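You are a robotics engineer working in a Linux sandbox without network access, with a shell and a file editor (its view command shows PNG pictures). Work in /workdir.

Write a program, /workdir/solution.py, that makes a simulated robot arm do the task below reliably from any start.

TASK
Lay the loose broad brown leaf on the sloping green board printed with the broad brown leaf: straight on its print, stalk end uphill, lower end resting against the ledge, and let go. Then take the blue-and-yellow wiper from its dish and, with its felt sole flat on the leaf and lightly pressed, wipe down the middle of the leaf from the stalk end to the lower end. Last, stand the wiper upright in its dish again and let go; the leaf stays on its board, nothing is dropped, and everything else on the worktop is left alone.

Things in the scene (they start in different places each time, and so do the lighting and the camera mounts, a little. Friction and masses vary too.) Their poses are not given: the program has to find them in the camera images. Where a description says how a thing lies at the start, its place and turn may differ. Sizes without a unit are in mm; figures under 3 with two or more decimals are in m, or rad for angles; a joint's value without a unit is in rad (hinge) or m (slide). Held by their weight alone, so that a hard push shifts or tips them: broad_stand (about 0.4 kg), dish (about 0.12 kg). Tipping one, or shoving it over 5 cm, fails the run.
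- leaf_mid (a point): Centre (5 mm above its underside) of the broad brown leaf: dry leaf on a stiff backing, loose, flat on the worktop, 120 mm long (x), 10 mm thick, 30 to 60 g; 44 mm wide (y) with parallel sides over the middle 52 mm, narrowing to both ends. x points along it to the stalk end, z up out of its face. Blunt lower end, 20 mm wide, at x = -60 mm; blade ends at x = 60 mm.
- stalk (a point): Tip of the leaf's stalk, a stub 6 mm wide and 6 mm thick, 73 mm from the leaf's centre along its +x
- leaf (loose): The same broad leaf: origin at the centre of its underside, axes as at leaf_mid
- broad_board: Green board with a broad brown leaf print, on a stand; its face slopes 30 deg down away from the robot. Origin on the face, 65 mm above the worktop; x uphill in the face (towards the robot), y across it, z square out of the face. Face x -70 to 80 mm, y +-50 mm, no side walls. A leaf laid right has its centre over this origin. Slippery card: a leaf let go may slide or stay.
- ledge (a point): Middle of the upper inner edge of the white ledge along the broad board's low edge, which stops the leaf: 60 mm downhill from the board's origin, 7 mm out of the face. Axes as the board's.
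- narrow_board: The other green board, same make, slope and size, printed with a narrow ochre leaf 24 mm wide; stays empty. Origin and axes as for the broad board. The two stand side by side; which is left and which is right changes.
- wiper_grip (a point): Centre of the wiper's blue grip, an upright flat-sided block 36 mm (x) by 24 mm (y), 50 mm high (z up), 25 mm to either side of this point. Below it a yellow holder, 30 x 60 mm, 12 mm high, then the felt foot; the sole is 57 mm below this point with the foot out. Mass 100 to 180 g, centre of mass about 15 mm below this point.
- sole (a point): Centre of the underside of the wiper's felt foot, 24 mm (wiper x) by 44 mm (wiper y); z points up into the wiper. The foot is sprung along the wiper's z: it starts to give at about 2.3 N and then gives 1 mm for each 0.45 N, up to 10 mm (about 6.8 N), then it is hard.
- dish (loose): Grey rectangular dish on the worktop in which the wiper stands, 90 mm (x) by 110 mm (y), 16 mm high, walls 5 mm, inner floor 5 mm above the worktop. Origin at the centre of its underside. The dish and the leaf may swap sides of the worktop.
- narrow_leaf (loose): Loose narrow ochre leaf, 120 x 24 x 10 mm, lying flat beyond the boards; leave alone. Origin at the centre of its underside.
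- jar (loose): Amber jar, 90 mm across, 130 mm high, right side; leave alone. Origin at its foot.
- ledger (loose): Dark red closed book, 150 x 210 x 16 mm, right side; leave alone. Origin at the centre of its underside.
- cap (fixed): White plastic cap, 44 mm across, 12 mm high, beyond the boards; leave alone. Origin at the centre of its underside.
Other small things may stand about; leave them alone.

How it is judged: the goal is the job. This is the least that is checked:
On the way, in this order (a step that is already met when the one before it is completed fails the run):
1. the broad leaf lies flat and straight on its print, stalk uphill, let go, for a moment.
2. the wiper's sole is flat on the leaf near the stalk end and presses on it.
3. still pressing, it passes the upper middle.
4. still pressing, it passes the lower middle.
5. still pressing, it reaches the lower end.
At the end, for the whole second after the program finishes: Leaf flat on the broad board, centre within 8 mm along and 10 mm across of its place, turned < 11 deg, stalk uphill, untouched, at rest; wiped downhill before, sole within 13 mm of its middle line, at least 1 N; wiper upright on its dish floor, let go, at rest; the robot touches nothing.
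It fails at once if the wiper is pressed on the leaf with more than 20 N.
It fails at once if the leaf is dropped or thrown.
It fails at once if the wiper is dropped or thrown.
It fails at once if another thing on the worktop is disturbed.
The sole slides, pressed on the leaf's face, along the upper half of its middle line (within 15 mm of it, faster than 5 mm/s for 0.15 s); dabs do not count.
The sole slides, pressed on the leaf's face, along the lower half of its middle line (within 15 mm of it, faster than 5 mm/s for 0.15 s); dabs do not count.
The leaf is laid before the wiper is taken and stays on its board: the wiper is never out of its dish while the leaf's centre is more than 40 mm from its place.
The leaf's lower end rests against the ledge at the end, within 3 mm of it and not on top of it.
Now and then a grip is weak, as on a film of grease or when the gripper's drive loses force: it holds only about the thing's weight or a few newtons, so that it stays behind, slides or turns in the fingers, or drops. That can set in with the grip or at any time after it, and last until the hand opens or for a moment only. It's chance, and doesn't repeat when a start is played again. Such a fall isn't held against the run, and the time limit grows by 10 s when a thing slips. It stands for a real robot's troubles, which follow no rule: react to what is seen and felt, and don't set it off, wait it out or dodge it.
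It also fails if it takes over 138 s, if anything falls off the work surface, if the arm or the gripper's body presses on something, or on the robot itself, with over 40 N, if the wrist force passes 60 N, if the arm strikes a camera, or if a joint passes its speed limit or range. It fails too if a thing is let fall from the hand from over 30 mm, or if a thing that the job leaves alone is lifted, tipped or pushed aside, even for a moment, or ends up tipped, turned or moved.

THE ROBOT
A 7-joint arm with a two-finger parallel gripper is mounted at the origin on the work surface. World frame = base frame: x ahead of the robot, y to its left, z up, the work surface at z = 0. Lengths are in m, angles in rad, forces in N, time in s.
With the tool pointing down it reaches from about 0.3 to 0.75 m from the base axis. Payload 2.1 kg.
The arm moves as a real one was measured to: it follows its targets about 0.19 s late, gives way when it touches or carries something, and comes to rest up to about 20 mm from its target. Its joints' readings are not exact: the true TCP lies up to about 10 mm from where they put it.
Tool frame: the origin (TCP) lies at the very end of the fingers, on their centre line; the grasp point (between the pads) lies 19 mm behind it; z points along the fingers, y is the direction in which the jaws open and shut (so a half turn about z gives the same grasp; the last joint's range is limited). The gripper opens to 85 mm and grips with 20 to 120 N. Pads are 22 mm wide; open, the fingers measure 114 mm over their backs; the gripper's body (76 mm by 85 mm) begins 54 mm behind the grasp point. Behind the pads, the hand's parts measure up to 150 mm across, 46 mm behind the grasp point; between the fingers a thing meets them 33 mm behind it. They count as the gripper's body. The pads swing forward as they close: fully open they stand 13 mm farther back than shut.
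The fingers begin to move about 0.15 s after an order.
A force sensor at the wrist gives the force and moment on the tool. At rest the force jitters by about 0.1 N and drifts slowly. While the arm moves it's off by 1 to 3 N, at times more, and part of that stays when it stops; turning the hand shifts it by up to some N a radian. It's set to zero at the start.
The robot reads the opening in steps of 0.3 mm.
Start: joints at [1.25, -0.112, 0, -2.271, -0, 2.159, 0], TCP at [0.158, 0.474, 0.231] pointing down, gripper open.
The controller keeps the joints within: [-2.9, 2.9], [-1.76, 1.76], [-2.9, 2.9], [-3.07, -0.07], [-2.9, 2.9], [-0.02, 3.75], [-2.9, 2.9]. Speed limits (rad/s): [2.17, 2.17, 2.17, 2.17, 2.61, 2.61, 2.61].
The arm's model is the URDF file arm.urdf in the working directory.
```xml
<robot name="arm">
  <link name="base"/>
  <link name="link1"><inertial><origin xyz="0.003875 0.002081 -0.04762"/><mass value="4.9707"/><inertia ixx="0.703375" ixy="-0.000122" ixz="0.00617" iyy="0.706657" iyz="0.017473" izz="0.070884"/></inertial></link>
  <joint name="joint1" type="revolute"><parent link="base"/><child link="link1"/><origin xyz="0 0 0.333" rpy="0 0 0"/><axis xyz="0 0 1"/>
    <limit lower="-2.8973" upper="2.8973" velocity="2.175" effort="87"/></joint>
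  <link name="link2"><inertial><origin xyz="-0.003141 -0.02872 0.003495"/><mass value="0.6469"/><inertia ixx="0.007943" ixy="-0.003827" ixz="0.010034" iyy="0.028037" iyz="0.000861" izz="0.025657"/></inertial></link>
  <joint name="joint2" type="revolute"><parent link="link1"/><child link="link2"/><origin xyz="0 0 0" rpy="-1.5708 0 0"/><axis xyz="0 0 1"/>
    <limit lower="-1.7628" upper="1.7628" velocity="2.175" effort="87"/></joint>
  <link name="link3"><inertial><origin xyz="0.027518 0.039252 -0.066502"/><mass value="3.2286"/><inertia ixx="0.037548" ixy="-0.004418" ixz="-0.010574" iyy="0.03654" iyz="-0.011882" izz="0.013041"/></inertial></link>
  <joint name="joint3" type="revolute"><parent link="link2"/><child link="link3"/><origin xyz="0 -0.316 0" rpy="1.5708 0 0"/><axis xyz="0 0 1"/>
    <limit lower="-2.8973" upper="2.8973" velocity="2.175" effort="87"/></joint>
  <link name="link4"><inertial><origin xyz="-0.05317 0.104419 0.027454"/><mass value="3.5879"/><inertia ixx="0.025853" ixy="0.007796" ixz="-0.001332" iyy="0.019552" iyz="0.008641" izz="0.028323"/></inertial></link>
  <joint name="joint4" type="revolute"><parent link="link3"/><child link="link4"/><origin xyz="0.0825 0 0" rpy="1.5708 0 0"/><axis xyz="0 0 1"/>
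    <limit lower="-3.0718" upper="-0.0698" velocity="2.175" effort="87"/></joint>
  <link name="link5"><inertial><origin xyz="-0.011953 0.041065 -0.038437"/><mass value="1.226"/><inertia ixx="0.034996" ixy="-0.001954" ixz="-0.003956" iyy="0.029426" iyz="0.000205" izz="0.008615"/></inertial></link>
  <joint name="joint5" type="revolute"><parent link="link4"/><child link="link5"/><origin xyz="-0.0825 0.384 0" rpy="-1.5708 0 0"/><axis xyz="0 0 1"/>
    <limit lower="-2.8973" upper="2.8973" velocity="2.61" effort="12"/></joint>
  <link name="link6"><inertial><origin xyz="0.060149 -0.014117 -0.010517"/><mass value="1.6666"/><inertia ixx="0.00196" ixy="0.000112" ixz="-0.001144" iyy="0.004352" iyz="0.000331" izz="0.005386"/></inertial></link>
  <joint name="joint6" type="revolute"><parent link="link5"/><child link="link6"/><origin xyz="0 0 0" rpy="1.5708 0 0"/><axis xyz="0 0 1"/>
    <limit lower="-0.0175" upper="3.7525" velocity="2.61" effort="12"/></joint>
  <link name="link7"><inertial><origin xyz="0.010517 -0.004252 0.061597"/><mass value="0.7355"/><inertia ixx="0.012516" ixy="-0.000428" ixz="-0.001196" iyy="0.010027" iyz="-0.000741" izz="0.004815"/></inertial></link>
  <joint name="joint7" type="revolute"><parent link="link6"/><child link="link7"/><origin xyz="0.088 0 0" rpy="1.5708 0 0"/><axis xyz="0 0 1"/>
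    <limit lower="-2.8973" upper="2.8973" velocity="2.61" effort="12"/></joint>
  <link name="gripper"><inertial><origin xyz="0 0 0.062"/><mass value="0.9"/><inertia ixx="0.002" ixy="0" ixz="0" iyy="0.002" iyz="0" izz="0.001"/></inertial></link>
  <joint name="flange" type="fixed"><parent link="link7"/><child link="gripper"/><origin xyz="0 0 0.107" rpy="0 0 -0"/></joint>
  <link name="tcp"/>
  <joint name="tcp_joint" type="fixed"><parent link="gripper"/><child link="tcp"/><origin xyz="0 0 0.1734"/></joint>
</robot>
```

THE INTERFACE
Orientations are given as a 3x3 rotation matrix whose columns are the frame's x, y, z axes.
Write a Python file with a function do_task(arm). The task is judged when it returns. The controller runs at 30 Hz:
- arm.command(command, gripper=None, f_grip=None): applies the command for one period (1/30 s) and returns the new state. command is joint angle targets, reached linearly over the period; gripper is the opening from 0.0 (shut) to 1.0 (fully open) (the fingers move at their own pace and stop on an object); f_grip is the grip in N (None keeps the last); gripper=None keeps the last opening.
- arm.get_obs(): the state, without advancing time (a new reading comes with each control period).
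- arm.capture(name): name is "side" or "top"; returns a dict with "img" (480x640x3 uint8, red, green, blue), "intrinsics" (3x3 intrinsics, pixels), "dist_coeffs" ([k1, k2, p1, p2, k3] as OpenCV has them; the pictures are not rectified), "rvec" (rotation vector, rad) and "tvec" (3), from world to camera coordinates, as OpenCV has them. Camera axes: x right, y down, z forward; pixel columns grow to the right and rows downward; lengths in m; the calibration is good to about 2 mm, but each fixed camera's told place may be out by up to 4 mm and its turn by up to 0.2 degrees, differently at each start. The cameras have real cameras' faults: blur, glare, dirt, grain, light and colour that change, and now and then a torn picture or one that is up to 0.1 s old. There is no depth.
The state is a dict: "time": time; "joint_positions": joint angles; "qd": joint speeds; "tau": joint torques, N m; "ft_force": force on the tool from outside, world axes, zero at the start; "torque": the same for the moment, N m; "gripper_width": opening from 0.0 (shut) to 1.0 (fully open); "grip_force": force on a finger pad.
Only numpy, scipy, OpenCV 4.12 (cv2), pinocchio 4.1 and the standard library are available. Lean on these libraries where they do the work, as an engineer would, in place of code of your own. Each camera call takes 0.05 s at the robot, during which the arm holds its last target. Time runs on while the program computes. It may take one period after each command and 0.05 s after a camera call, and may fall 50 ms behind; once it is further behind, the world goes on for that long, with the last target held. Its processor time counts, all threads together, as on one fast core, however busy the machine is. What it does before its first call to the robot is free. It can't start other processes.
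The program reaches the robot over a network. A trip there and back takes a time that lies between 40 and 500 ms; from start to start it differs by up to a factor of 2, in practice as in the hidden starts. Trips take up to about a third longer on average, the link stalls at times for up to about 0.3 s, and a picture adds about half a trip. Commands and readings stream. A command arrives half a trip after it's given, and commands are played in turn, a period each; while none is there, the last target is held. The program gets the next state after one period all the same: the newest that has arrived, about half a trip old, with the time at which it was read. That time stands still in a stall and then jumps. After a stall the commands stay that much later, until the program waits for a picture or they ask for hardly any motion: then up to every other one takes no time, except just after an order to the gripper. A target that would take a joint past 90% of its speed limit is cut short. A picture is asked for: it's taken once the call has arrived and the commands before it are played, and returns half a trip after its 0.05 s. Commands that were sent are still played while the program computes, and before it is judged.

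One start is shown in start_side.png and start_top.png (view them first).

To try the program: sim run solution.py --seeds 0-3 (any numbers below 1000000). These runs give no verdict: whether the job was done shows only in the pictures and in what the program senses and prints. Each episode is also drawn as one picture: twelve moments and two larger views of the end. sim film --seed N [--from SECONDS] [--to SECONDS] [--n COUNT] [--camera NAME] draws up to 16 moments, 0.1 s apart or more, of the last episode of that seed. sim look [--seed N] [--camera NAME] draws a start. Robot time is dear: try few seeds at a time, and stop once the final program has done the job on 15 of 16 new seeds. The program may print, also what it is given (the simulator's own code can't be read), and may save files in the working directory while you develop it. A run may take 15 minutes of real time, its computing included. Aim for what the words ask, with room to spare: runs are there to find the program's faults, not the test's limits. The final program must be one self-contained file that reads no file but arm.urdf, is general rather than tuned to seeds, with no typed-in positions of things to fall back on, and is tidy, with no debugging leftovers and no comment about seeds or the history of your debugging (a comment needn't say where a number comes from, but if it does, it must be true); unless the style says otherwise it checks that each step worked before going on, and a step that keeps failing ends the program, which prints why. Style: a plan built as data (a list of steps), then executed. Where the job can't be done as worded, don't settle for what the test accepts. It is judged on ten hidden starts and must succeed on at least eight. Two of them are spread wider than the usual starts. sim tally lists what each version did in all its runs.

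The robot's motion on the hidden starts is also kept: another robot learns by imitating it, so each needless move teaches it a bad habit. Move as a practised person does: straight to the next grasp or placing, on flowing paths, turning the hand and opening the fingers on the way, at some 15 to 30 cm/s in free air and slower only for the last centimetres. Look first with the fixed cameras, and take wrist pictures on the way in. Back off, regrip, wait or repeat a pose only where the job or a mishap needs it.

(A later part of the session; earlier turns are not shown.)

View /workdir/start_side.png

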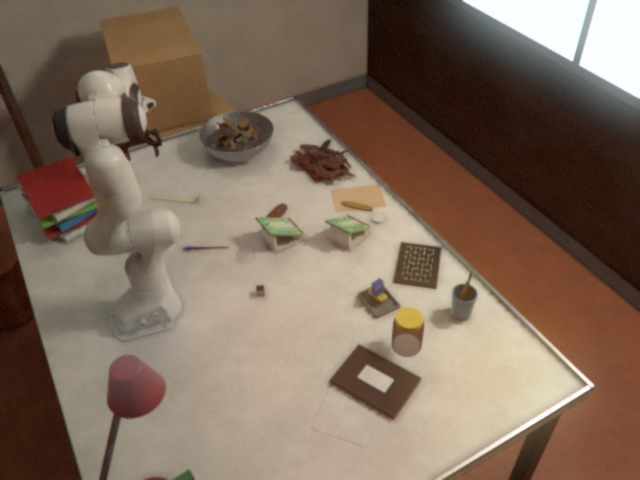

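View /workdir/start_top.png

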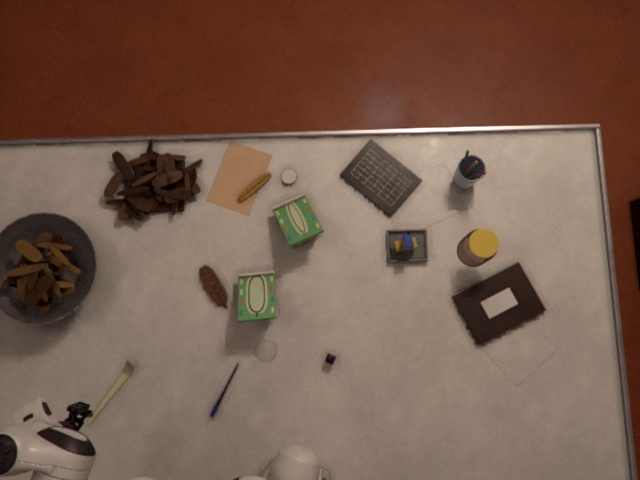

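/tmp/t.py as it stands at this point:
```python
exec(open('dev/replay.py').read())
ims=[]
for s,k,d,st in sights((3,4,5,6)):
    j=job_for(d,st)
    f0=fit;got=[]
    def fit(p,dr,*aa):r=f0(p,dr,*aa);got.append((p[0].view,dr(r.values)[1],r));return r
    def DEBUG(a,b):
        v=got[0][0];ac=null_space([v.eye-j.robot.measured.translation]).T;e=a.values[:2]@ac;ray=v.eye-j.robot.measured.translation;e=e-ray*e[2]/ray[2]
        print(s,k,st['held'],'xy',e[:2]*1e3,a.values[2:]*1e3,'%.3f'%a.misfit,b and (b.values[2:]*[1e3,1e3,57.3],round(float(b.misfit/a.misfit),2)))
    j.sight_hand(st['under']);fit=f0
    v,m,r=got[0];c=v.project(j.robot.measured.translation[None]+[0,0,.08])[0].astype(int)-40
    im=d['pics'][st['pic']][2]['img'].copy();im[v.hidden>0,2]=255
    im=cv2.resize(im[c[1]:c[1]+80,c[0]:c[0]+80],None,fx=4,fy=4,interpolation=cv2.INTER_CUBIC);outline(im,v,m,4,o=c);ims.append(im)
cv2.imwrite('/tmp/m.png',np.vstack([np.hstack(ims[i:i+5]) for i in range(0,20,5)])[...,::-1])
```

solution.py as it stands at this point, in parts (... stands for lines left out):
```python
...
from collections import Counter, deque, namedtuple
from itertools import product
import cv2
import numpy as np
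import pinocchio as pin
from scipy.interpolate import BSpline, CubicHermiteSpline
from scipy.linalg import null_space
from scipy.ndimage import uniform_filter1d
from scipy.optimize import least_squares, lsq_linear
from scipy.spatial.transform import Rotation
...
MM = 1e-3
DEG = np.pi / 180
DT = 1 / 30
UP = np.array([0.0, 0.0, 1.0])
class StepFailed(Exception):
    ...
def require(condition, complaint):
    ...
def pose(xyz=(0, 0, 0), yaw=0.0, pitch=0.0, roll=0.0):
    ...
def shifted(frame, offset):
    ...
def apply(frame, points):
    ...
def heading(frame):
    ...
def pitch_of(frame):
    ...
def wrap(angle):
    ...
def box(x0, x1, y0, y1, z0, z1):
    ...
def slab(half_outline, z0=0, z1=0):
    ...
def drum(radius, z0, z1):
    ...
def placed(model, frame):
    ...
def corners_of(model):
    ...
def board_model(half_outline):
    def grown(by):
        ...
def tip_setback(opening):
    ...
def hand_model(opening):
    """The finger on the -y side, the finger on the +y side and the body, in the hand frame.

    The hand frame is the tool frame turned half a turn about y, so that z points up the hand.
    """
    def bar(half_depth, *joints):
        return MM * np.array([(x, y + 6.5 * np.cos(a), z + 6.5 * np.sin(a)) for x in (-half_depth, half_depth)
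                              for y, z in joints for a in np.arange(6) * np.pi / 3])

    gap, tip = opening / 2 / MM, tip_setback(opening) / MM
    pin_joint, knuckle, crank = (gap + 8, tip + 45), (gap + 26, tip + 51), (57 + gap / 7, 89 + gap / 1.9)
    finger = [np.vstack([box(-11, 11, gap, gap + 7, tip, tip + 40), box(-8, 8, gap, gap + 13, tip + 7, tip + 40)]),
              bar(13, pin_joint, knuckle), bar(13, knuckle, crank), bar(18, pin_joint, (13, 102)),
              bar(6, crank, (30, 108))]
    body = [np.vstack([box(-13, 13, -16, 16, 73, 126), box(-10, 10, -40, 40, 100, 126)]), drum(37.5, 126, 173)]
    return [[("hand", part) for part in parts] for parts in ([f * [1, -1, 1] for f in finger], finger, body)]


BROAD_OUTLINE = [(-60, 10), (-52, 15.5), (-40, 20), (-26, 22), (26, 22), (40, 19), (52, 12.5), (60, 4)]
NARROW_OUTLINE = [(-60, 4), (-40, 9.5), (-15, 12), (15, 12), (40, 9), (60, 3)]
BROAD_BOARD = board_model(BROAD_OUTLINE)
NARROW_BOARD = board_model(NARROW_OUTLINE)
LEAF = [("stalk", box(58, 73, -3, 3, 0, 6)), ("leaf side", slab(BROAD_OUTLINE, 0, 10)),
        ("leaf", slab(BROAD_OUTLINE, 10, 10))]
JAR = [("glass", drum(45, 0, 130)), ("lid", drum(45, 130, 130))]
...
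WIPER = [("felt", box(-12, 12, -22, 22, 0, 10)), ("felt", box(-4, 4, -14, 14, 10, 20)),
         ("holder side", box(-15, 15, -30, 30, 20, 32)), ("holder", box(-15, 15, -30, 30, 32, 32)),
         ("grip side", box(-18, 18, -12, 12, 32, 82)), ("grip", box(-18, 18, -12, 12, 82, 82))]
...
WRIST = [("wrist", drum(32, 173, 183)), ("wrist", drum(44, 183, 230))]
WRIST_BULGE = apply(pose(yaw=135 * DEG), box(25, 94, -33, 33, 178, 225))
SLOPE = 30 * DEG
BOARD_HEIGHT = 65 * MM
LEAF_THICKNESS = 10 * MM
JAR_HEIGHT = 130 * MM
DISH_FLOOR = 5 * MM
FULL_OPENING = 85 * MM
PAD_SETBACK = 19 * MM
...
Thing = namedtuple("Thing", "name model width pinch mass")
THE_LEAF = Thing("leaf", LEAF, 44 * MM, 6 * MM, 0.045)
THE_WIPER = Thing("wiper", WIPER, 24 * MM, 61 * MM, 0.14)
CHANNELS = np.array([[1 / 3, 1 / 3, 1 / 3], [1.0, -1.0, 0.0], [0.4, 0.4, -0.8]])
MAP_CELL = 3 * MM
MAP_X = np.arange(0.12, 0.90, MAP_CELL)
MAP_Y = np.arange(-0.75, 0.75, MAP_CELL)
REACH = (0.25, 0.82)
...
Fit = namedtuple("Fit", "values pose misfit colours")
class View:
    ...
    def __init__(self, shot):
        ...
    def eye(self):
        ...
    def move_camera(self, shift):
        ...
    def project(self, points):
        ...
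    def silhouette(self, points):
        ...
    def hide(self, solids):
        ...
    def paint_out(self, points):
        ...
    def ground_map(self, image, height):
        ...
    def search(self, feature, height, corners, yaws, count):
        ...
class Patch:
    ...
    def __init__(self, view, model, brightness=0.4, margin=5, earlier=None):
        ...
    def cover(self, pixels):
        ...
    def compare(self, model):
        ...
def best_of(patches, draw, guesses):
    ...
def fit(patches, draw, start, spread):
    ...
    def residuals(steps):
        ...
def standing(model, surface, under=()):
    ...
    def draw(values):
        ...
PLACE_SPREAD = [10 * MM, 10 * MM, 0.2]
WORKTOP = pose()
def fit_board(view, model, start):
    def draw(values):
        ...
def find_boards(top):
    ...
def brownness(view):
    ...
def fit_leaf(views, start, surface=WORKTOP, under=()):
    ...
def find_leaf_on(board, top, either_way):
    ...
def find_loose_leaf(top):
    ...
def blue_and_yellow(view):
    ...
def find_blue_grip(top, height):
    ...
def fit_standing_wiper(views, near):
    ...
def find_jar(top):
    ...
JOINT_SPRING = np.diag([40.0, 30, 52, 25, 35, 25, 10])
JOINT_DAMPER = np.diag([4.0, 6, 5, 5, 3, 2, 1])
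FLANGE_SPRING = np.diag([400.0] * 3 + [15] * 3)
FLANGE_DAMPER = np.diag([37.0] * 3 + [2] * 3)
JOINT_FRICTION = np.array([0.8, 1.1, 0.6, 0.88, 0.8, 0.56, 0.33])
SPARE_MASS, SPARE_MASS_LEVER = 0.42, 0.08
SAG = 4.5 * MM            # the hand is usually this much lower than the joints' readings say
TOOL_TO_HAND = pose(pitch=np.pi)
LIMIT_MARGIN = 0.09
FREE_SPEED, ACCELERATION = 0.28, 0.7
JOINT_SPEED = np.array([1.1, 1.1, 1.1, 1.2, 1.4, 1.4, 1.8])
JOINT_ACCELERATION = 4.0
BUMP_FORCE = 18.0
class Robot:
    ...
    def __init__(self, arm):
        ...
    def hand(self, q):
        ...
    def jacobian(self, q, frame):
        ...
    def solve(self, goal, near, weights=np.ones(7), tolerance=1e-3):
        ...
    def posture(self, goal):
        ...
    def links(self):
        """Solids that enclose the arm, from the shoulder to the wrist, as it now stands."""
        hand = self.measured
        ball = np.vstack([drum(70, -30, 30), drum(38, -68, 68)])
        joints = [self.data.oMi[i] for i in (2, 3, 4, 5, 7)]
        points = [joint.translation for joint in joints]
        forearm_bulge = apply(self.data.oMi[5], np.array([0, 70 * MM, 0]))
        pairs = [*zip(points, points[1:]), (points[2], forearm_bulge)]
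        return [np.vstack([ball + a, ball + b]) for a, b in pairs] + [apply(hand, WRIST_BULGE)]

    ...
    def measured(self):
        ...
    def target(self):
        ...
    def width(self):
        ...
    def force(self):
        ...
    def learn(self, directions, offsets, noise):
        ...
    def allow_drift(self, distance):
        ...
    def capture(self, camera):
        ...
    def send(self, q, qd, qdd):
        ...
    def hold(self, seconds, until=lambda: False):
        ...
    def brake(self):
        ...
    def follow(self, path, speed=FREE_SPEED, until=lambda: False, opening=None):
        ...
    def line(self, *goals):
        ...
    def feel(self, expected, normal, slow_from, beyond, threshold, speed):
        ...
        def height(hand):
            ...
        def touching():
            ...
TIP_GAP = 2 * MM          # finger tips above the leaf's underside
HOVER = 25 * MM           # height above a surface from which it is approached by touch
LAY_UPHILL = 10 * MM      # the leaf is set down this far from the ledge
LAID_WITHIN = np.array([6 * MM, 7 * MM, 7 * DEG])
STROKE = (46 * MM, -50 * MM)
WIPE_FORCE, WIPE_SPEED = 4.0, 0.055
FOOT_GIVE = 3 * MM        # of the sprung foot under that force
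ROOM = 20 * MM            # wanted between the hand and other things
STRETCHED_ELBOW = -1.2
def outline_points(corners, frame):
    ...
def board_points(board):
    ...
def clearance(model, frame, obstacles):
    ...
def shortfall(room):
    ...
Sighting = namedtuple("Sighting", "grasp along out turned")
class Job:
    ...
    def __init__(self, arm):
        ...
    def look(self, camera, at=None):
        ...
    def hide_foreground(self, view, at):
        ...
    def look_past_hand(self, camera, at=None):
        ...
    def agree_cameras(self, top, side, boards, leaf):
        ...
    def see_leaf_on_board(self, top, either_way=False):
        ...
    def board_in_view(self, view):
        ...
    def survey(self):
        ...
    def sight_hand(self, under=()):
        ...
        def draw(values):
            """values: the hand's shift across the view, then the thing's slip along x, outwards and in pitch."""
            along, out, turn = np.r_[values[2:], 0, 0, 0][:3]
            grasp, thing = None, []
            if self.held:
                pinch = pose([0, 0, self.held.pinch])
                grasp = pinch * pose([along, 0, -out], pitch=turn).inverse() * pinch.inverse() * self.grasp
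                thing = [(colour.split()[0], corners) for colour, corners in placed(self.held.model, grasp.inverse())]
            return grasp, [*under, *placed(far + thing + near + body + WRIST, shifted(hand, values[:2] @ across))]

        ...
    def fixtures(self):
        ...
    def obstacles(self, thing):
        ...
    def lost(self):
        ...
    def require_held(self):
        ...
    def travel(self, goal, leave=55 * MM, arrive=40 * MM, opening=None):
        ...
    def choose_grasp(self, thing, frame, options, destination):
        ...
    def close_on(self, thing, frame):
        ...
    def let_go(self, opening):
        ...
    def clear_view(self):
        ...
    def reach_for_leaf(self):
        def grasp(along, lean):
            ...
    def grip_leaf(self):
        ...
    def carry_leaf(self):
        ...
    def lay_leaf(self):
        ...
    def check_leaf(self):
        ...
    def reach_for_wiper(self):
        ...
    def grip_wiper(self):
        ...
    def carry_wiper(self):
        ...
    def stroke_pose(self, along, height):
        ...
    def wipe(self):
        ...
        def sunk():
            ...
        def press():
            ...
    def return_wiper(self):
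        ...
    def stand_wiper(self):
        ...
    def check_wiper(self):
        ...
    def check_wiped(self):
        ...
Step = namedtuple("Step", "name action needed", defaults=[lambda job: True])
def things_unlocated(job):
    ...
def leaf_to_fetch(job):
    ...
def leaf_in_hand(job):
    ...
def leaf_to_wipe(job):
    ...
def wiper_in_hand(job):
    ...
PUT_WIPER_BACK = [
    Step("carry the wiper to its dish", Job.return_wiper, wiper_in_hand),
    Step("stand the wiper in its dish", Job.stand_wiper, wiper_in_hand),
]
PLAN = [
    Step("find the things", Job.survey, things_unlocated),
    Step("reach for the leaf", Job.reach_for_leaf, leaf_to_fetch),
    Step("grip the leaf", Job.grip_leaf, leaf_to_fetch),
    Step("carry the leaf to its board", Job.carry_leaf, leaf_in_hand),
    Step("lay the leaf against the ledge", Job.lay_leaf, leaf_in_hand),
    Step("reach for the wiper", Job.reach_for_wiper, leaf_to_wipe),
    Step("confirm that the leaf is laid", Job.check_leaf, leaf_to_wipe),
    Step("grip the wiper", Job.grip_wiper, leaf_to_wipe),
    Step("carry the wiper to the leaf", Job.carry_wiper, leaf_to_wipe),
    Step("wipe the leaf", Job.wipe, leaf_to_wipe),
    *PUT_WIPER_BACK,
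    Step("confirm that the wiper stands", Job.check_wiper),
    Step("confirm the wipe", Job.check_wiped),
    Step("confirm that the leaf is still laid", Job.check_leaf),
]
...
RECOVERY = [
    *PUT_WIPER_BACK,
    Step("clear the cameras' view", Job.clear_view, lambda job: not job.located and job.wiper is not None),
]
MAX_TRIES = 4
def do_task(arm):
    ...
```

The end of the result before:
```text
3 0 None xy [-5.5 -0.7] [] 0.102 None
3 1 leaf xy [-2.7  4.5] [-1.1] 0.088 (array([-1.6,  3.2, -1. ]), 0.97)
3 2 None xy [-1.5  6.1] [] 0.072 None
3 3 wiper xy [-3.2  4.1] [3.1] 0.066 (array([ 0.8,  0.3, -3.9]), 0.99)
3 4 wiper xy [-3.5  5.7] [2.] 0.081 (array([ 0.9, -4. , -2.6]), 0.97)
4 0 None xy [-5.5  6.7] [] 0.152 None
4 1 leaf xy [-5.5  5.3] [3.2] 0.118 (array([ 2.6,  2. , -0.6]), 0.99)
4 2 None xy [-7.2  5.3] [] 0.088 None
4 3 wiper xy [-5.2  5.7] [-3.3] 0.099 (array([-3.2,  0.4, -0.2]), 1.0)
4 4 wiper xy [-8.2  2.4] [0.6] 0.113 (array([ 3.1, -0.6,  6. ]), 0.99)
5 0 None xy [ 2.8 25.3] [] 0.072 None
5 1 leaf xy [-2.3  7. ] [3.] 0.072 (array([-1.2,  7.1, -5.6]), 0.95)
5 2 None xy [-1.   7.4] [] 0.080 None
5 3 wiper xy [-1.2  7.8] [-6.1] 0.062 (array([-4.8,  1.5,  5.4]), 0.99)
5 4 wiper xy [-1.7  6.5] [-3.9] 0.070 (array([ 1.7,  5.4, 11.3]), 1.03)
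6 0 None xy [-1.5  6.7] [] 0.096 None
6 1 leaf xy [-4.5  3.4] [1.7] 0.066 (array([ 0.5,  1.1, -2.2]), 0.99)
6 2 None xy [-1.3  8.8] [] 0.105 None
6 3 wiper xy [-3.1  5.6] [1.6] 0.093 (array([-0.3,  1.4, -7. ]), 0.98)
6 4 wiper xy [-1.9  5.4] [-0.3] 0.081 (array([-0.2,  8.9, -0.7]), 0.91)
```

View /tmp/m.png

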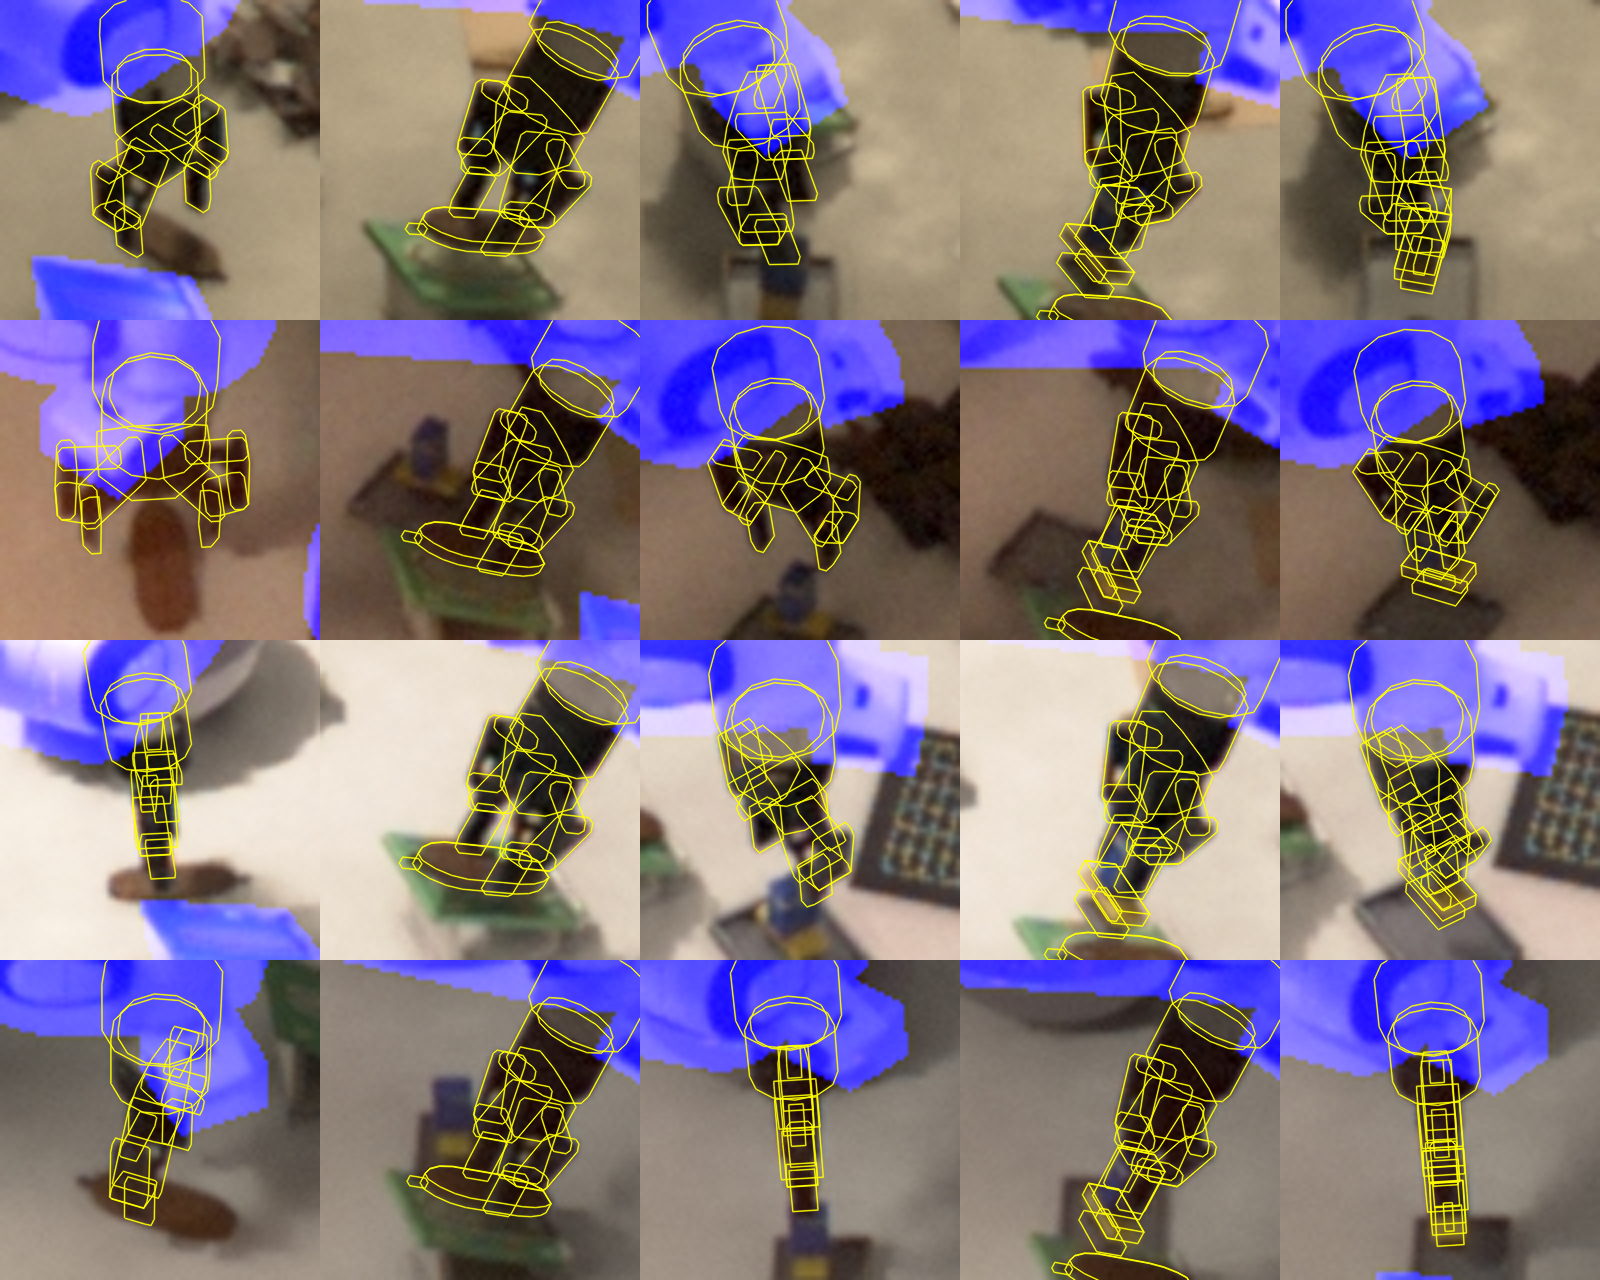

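```bash
cd /workdir; cat > /tmp/t.py <<'E'
exec(open('dev/replay.py').read())
import itertools
src=open('solution.py').read()
def run(edits,label):
    t=src
    for a,b in edits:
        assert a in t,a;t=t.replace(a,b)
    exec(t,globals());out={}
    global DEBUG,least_squares
    ls=least_squares;R=[]
    def least_squares(*a,**k):r=ls(*a,**k);R.append(r);return r
    for s,k,d,st in sights((3,4,5,6)):
        j=job_for(d,st);R.clear()
        def DEBUG(a,b):
            ray=j.earlier_side.eye-j.robot.measured.translation;e=a.values[:2]@null_space([ray]).T;e=e-ray*e[2]/ray[2]
            r=R[0];C=np.linalg.inv(r.jac.T@r.jac)[:2,:2]*2*r.cost*64
            out.setdefault(s,[]).append('%5.1f,%5.1f(%.1f)'%(e[0]*1e3,e[1]*1e3,np.linalg.eigvalsh(C).max()**.5))
        j.sight_hand(st['under'])
    print(label)
    for s in out:print('  ',s,' '.join(out[s]))
ball=("drum(70, -30, 30), drum(38, -68, 68)","drum(56, -24, 24), drum(30, -55, 55)")
pad=('return [[("hand", part) for part in parts] for parts','return [[("hand" if i or parts is body else "pad", part) for i, part in enumerate(parts)] for parts')
near=("far + thing + near + body","far + thing + [('n'+c,p) for c,p in near] + body")
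thin=("6.5 * np.cos(a), z + 6.5 *","5.5 * np.cos(a), z + 5.5 *")
run([],'base');run([ball],'ball');run([ball,pad],'ball pad');run([ball,near],'ball near');run([ball,pad,near],'ball pad near');run([ball,pad,thin],'ball pad thin')
E
OMP_NUM_THREADS=1 python3 /tmp/t.py
```

```text
base
   3  -5.5, -0.8(7.5)  -2.7,  4.5(8.7)  -1.5,  6.1(10.2)  -3.2,  4.1(6.6)  -3.6,  5.7(11.1)
   4  -5.5,  6.7(7.2)  -5.5,  5.3(9.2)  -7.2,  5.3(8.4)  -5.2,  5.7(7.4)  -8.2,  2.4(8.1)
   5   2.8, 25.3(17.0)  -2.3,  7.0(8.7)  -1.0,  7.4(6.3)  -1.2,  7.8(6.8)  -1.7,  6.5(5.2)
   6  -1.5,  6.7(9.9)  -4.5,  3.4(8.9)  -1.3,  8.8(12.3)  -3.1,  5.6(8.3)  -1.9,  5.4(8.9)
ball
   3  -5.4, -0.8(7.5)  -2.9,  4.5(9.0)  -1.3,  6.4(9.9)  -3.2,  4.1(6.7)  -2.8,  5.2(10.7)
   4  -5.5,  6.7(7.3)  -5.5,  5.1(9.7)  -7.4,  3.8(8.0)  -5.2,  5.4(7.3)  -8.3,  1.5(8.4)
   5  -2.3, 12.2(12.7)  -2.5,  6.9(8.6)  -1.0,  7.4(6.2)  -1.2,  7.7(6.8)  -1.7,  6.5(5.1)
   6  -1.5,  6.7(10.4)  -4.3,  3.6(8.9)  -1.2,  8.8(13.4)  -3.1,  5.6(8.7)  -2.0,  5.0(10.3)
ball pad
   3  -5.5, -0.8(7.6)  -3.0,  4.4(8.9)  -1.3,  6.3(10.1)  -3.2,  4.0(6.7)  -2.8,  5.3(10.9)
   4  -5.6,  6.5(7.0)  -5.5,  5.1(9.7)  -7.4,  3.3(7.8)  -5.2,  5.4(7.4)  -8.4,  1.3(8.3)
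   5  -2.3, 12.0(12.6)  -2.5,  6.9(8.6)  -0.9,  7.5(6.3)  -1.2,  7.8(6.8)  -1.7,  6.3(5.1)
   6  -1.6,  6.4(10.8)  -4.3,  3.6(8.9)  -1.1,  9.3(13.4)  -3.1,  5.6(8.7)  -1.9,  5.2(10.0)
ball near
   3  -5.6, -0.9(7.7)  -2.9,  4.4(9.0)  -1.3,  6.3(10.0)  -3.1,  3.9(6.7)  -2.7,  5.2(10.6)
   4  -5.9,  6.3(6.7)  -5.5,  5.0(9.3)  -7.4,  3.8(8.1)  -5.3,  4.9(7.2)  -8.1,  1.4(8.0)
   5  -3.9,  9.0(10.4)  -2.3,  7.0(8.6)  -0.8,  7.4(6.0)  -1.2,  7.6(6.4)  -1.7,  6.3(5.0)
   6  -1.8,  6.1(9.2)  -4.2,  3.6(8.7)  -1.5,  7.8(12.7)  -3.0,  5.3(8.7)  -2.0,  5.0(9.9)
ball pad near
   3  -5.5, -0.7(7.4)  -2.7,  4.5(8.8)  -1.2,  5.9(10.3)  -3.1,  3.9(6.6)  -2.9,  3.9(11.0)
   4  -6.4,  4.9(7.6)  -5.4,  5.0(9.2)  -7.4,  3.4(7.8)  -5.1,  5.0(7.1)  -8.2,  1.1(8.0)
   5  -2.8,  8.9(9.8)  -2.2,  7.0(8.3)  -0.8,  7.5(6.0)  -1.2,  7.5(6.3)  -1.7,  6.2(5.2)
   6  -1.8,  5.4(9.2)  -4.0,  3.6(8.6)  -1.5,  7.7(12.2)  -2.9,  5.4(8.5)  -1.8,  5.3(9.3)
ball pad thin
   3  -5.7, -1.4(7.6)  -3.5,  3.8(7.9)  -1.4,  5.8(12.3)  -3.7,  3.5(6.3)  -2.5,  6.1(11.6)
   4  -5.7,  5.8(7.0)  -5.6,  5.2(9.5)  -7.9,  2.9(7.5)  -5.4,  5.0(7.9)  -8.8,  1.0(7.5)
   5  -2.7, 11.1(12.4)  -2.7,  6.8(7.8)  -1.2,  7.1(5.9)  -1.8,  7.1(6.4)  -1.8,  6.2(5.0)
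   6  -1.6,  6.6(10.4)  -3.9,  4.1(9.3)  -1.2,  9.0(13.3)  -3.1,  5.3(9.0)  -2.0,  5.3(9.7)
```

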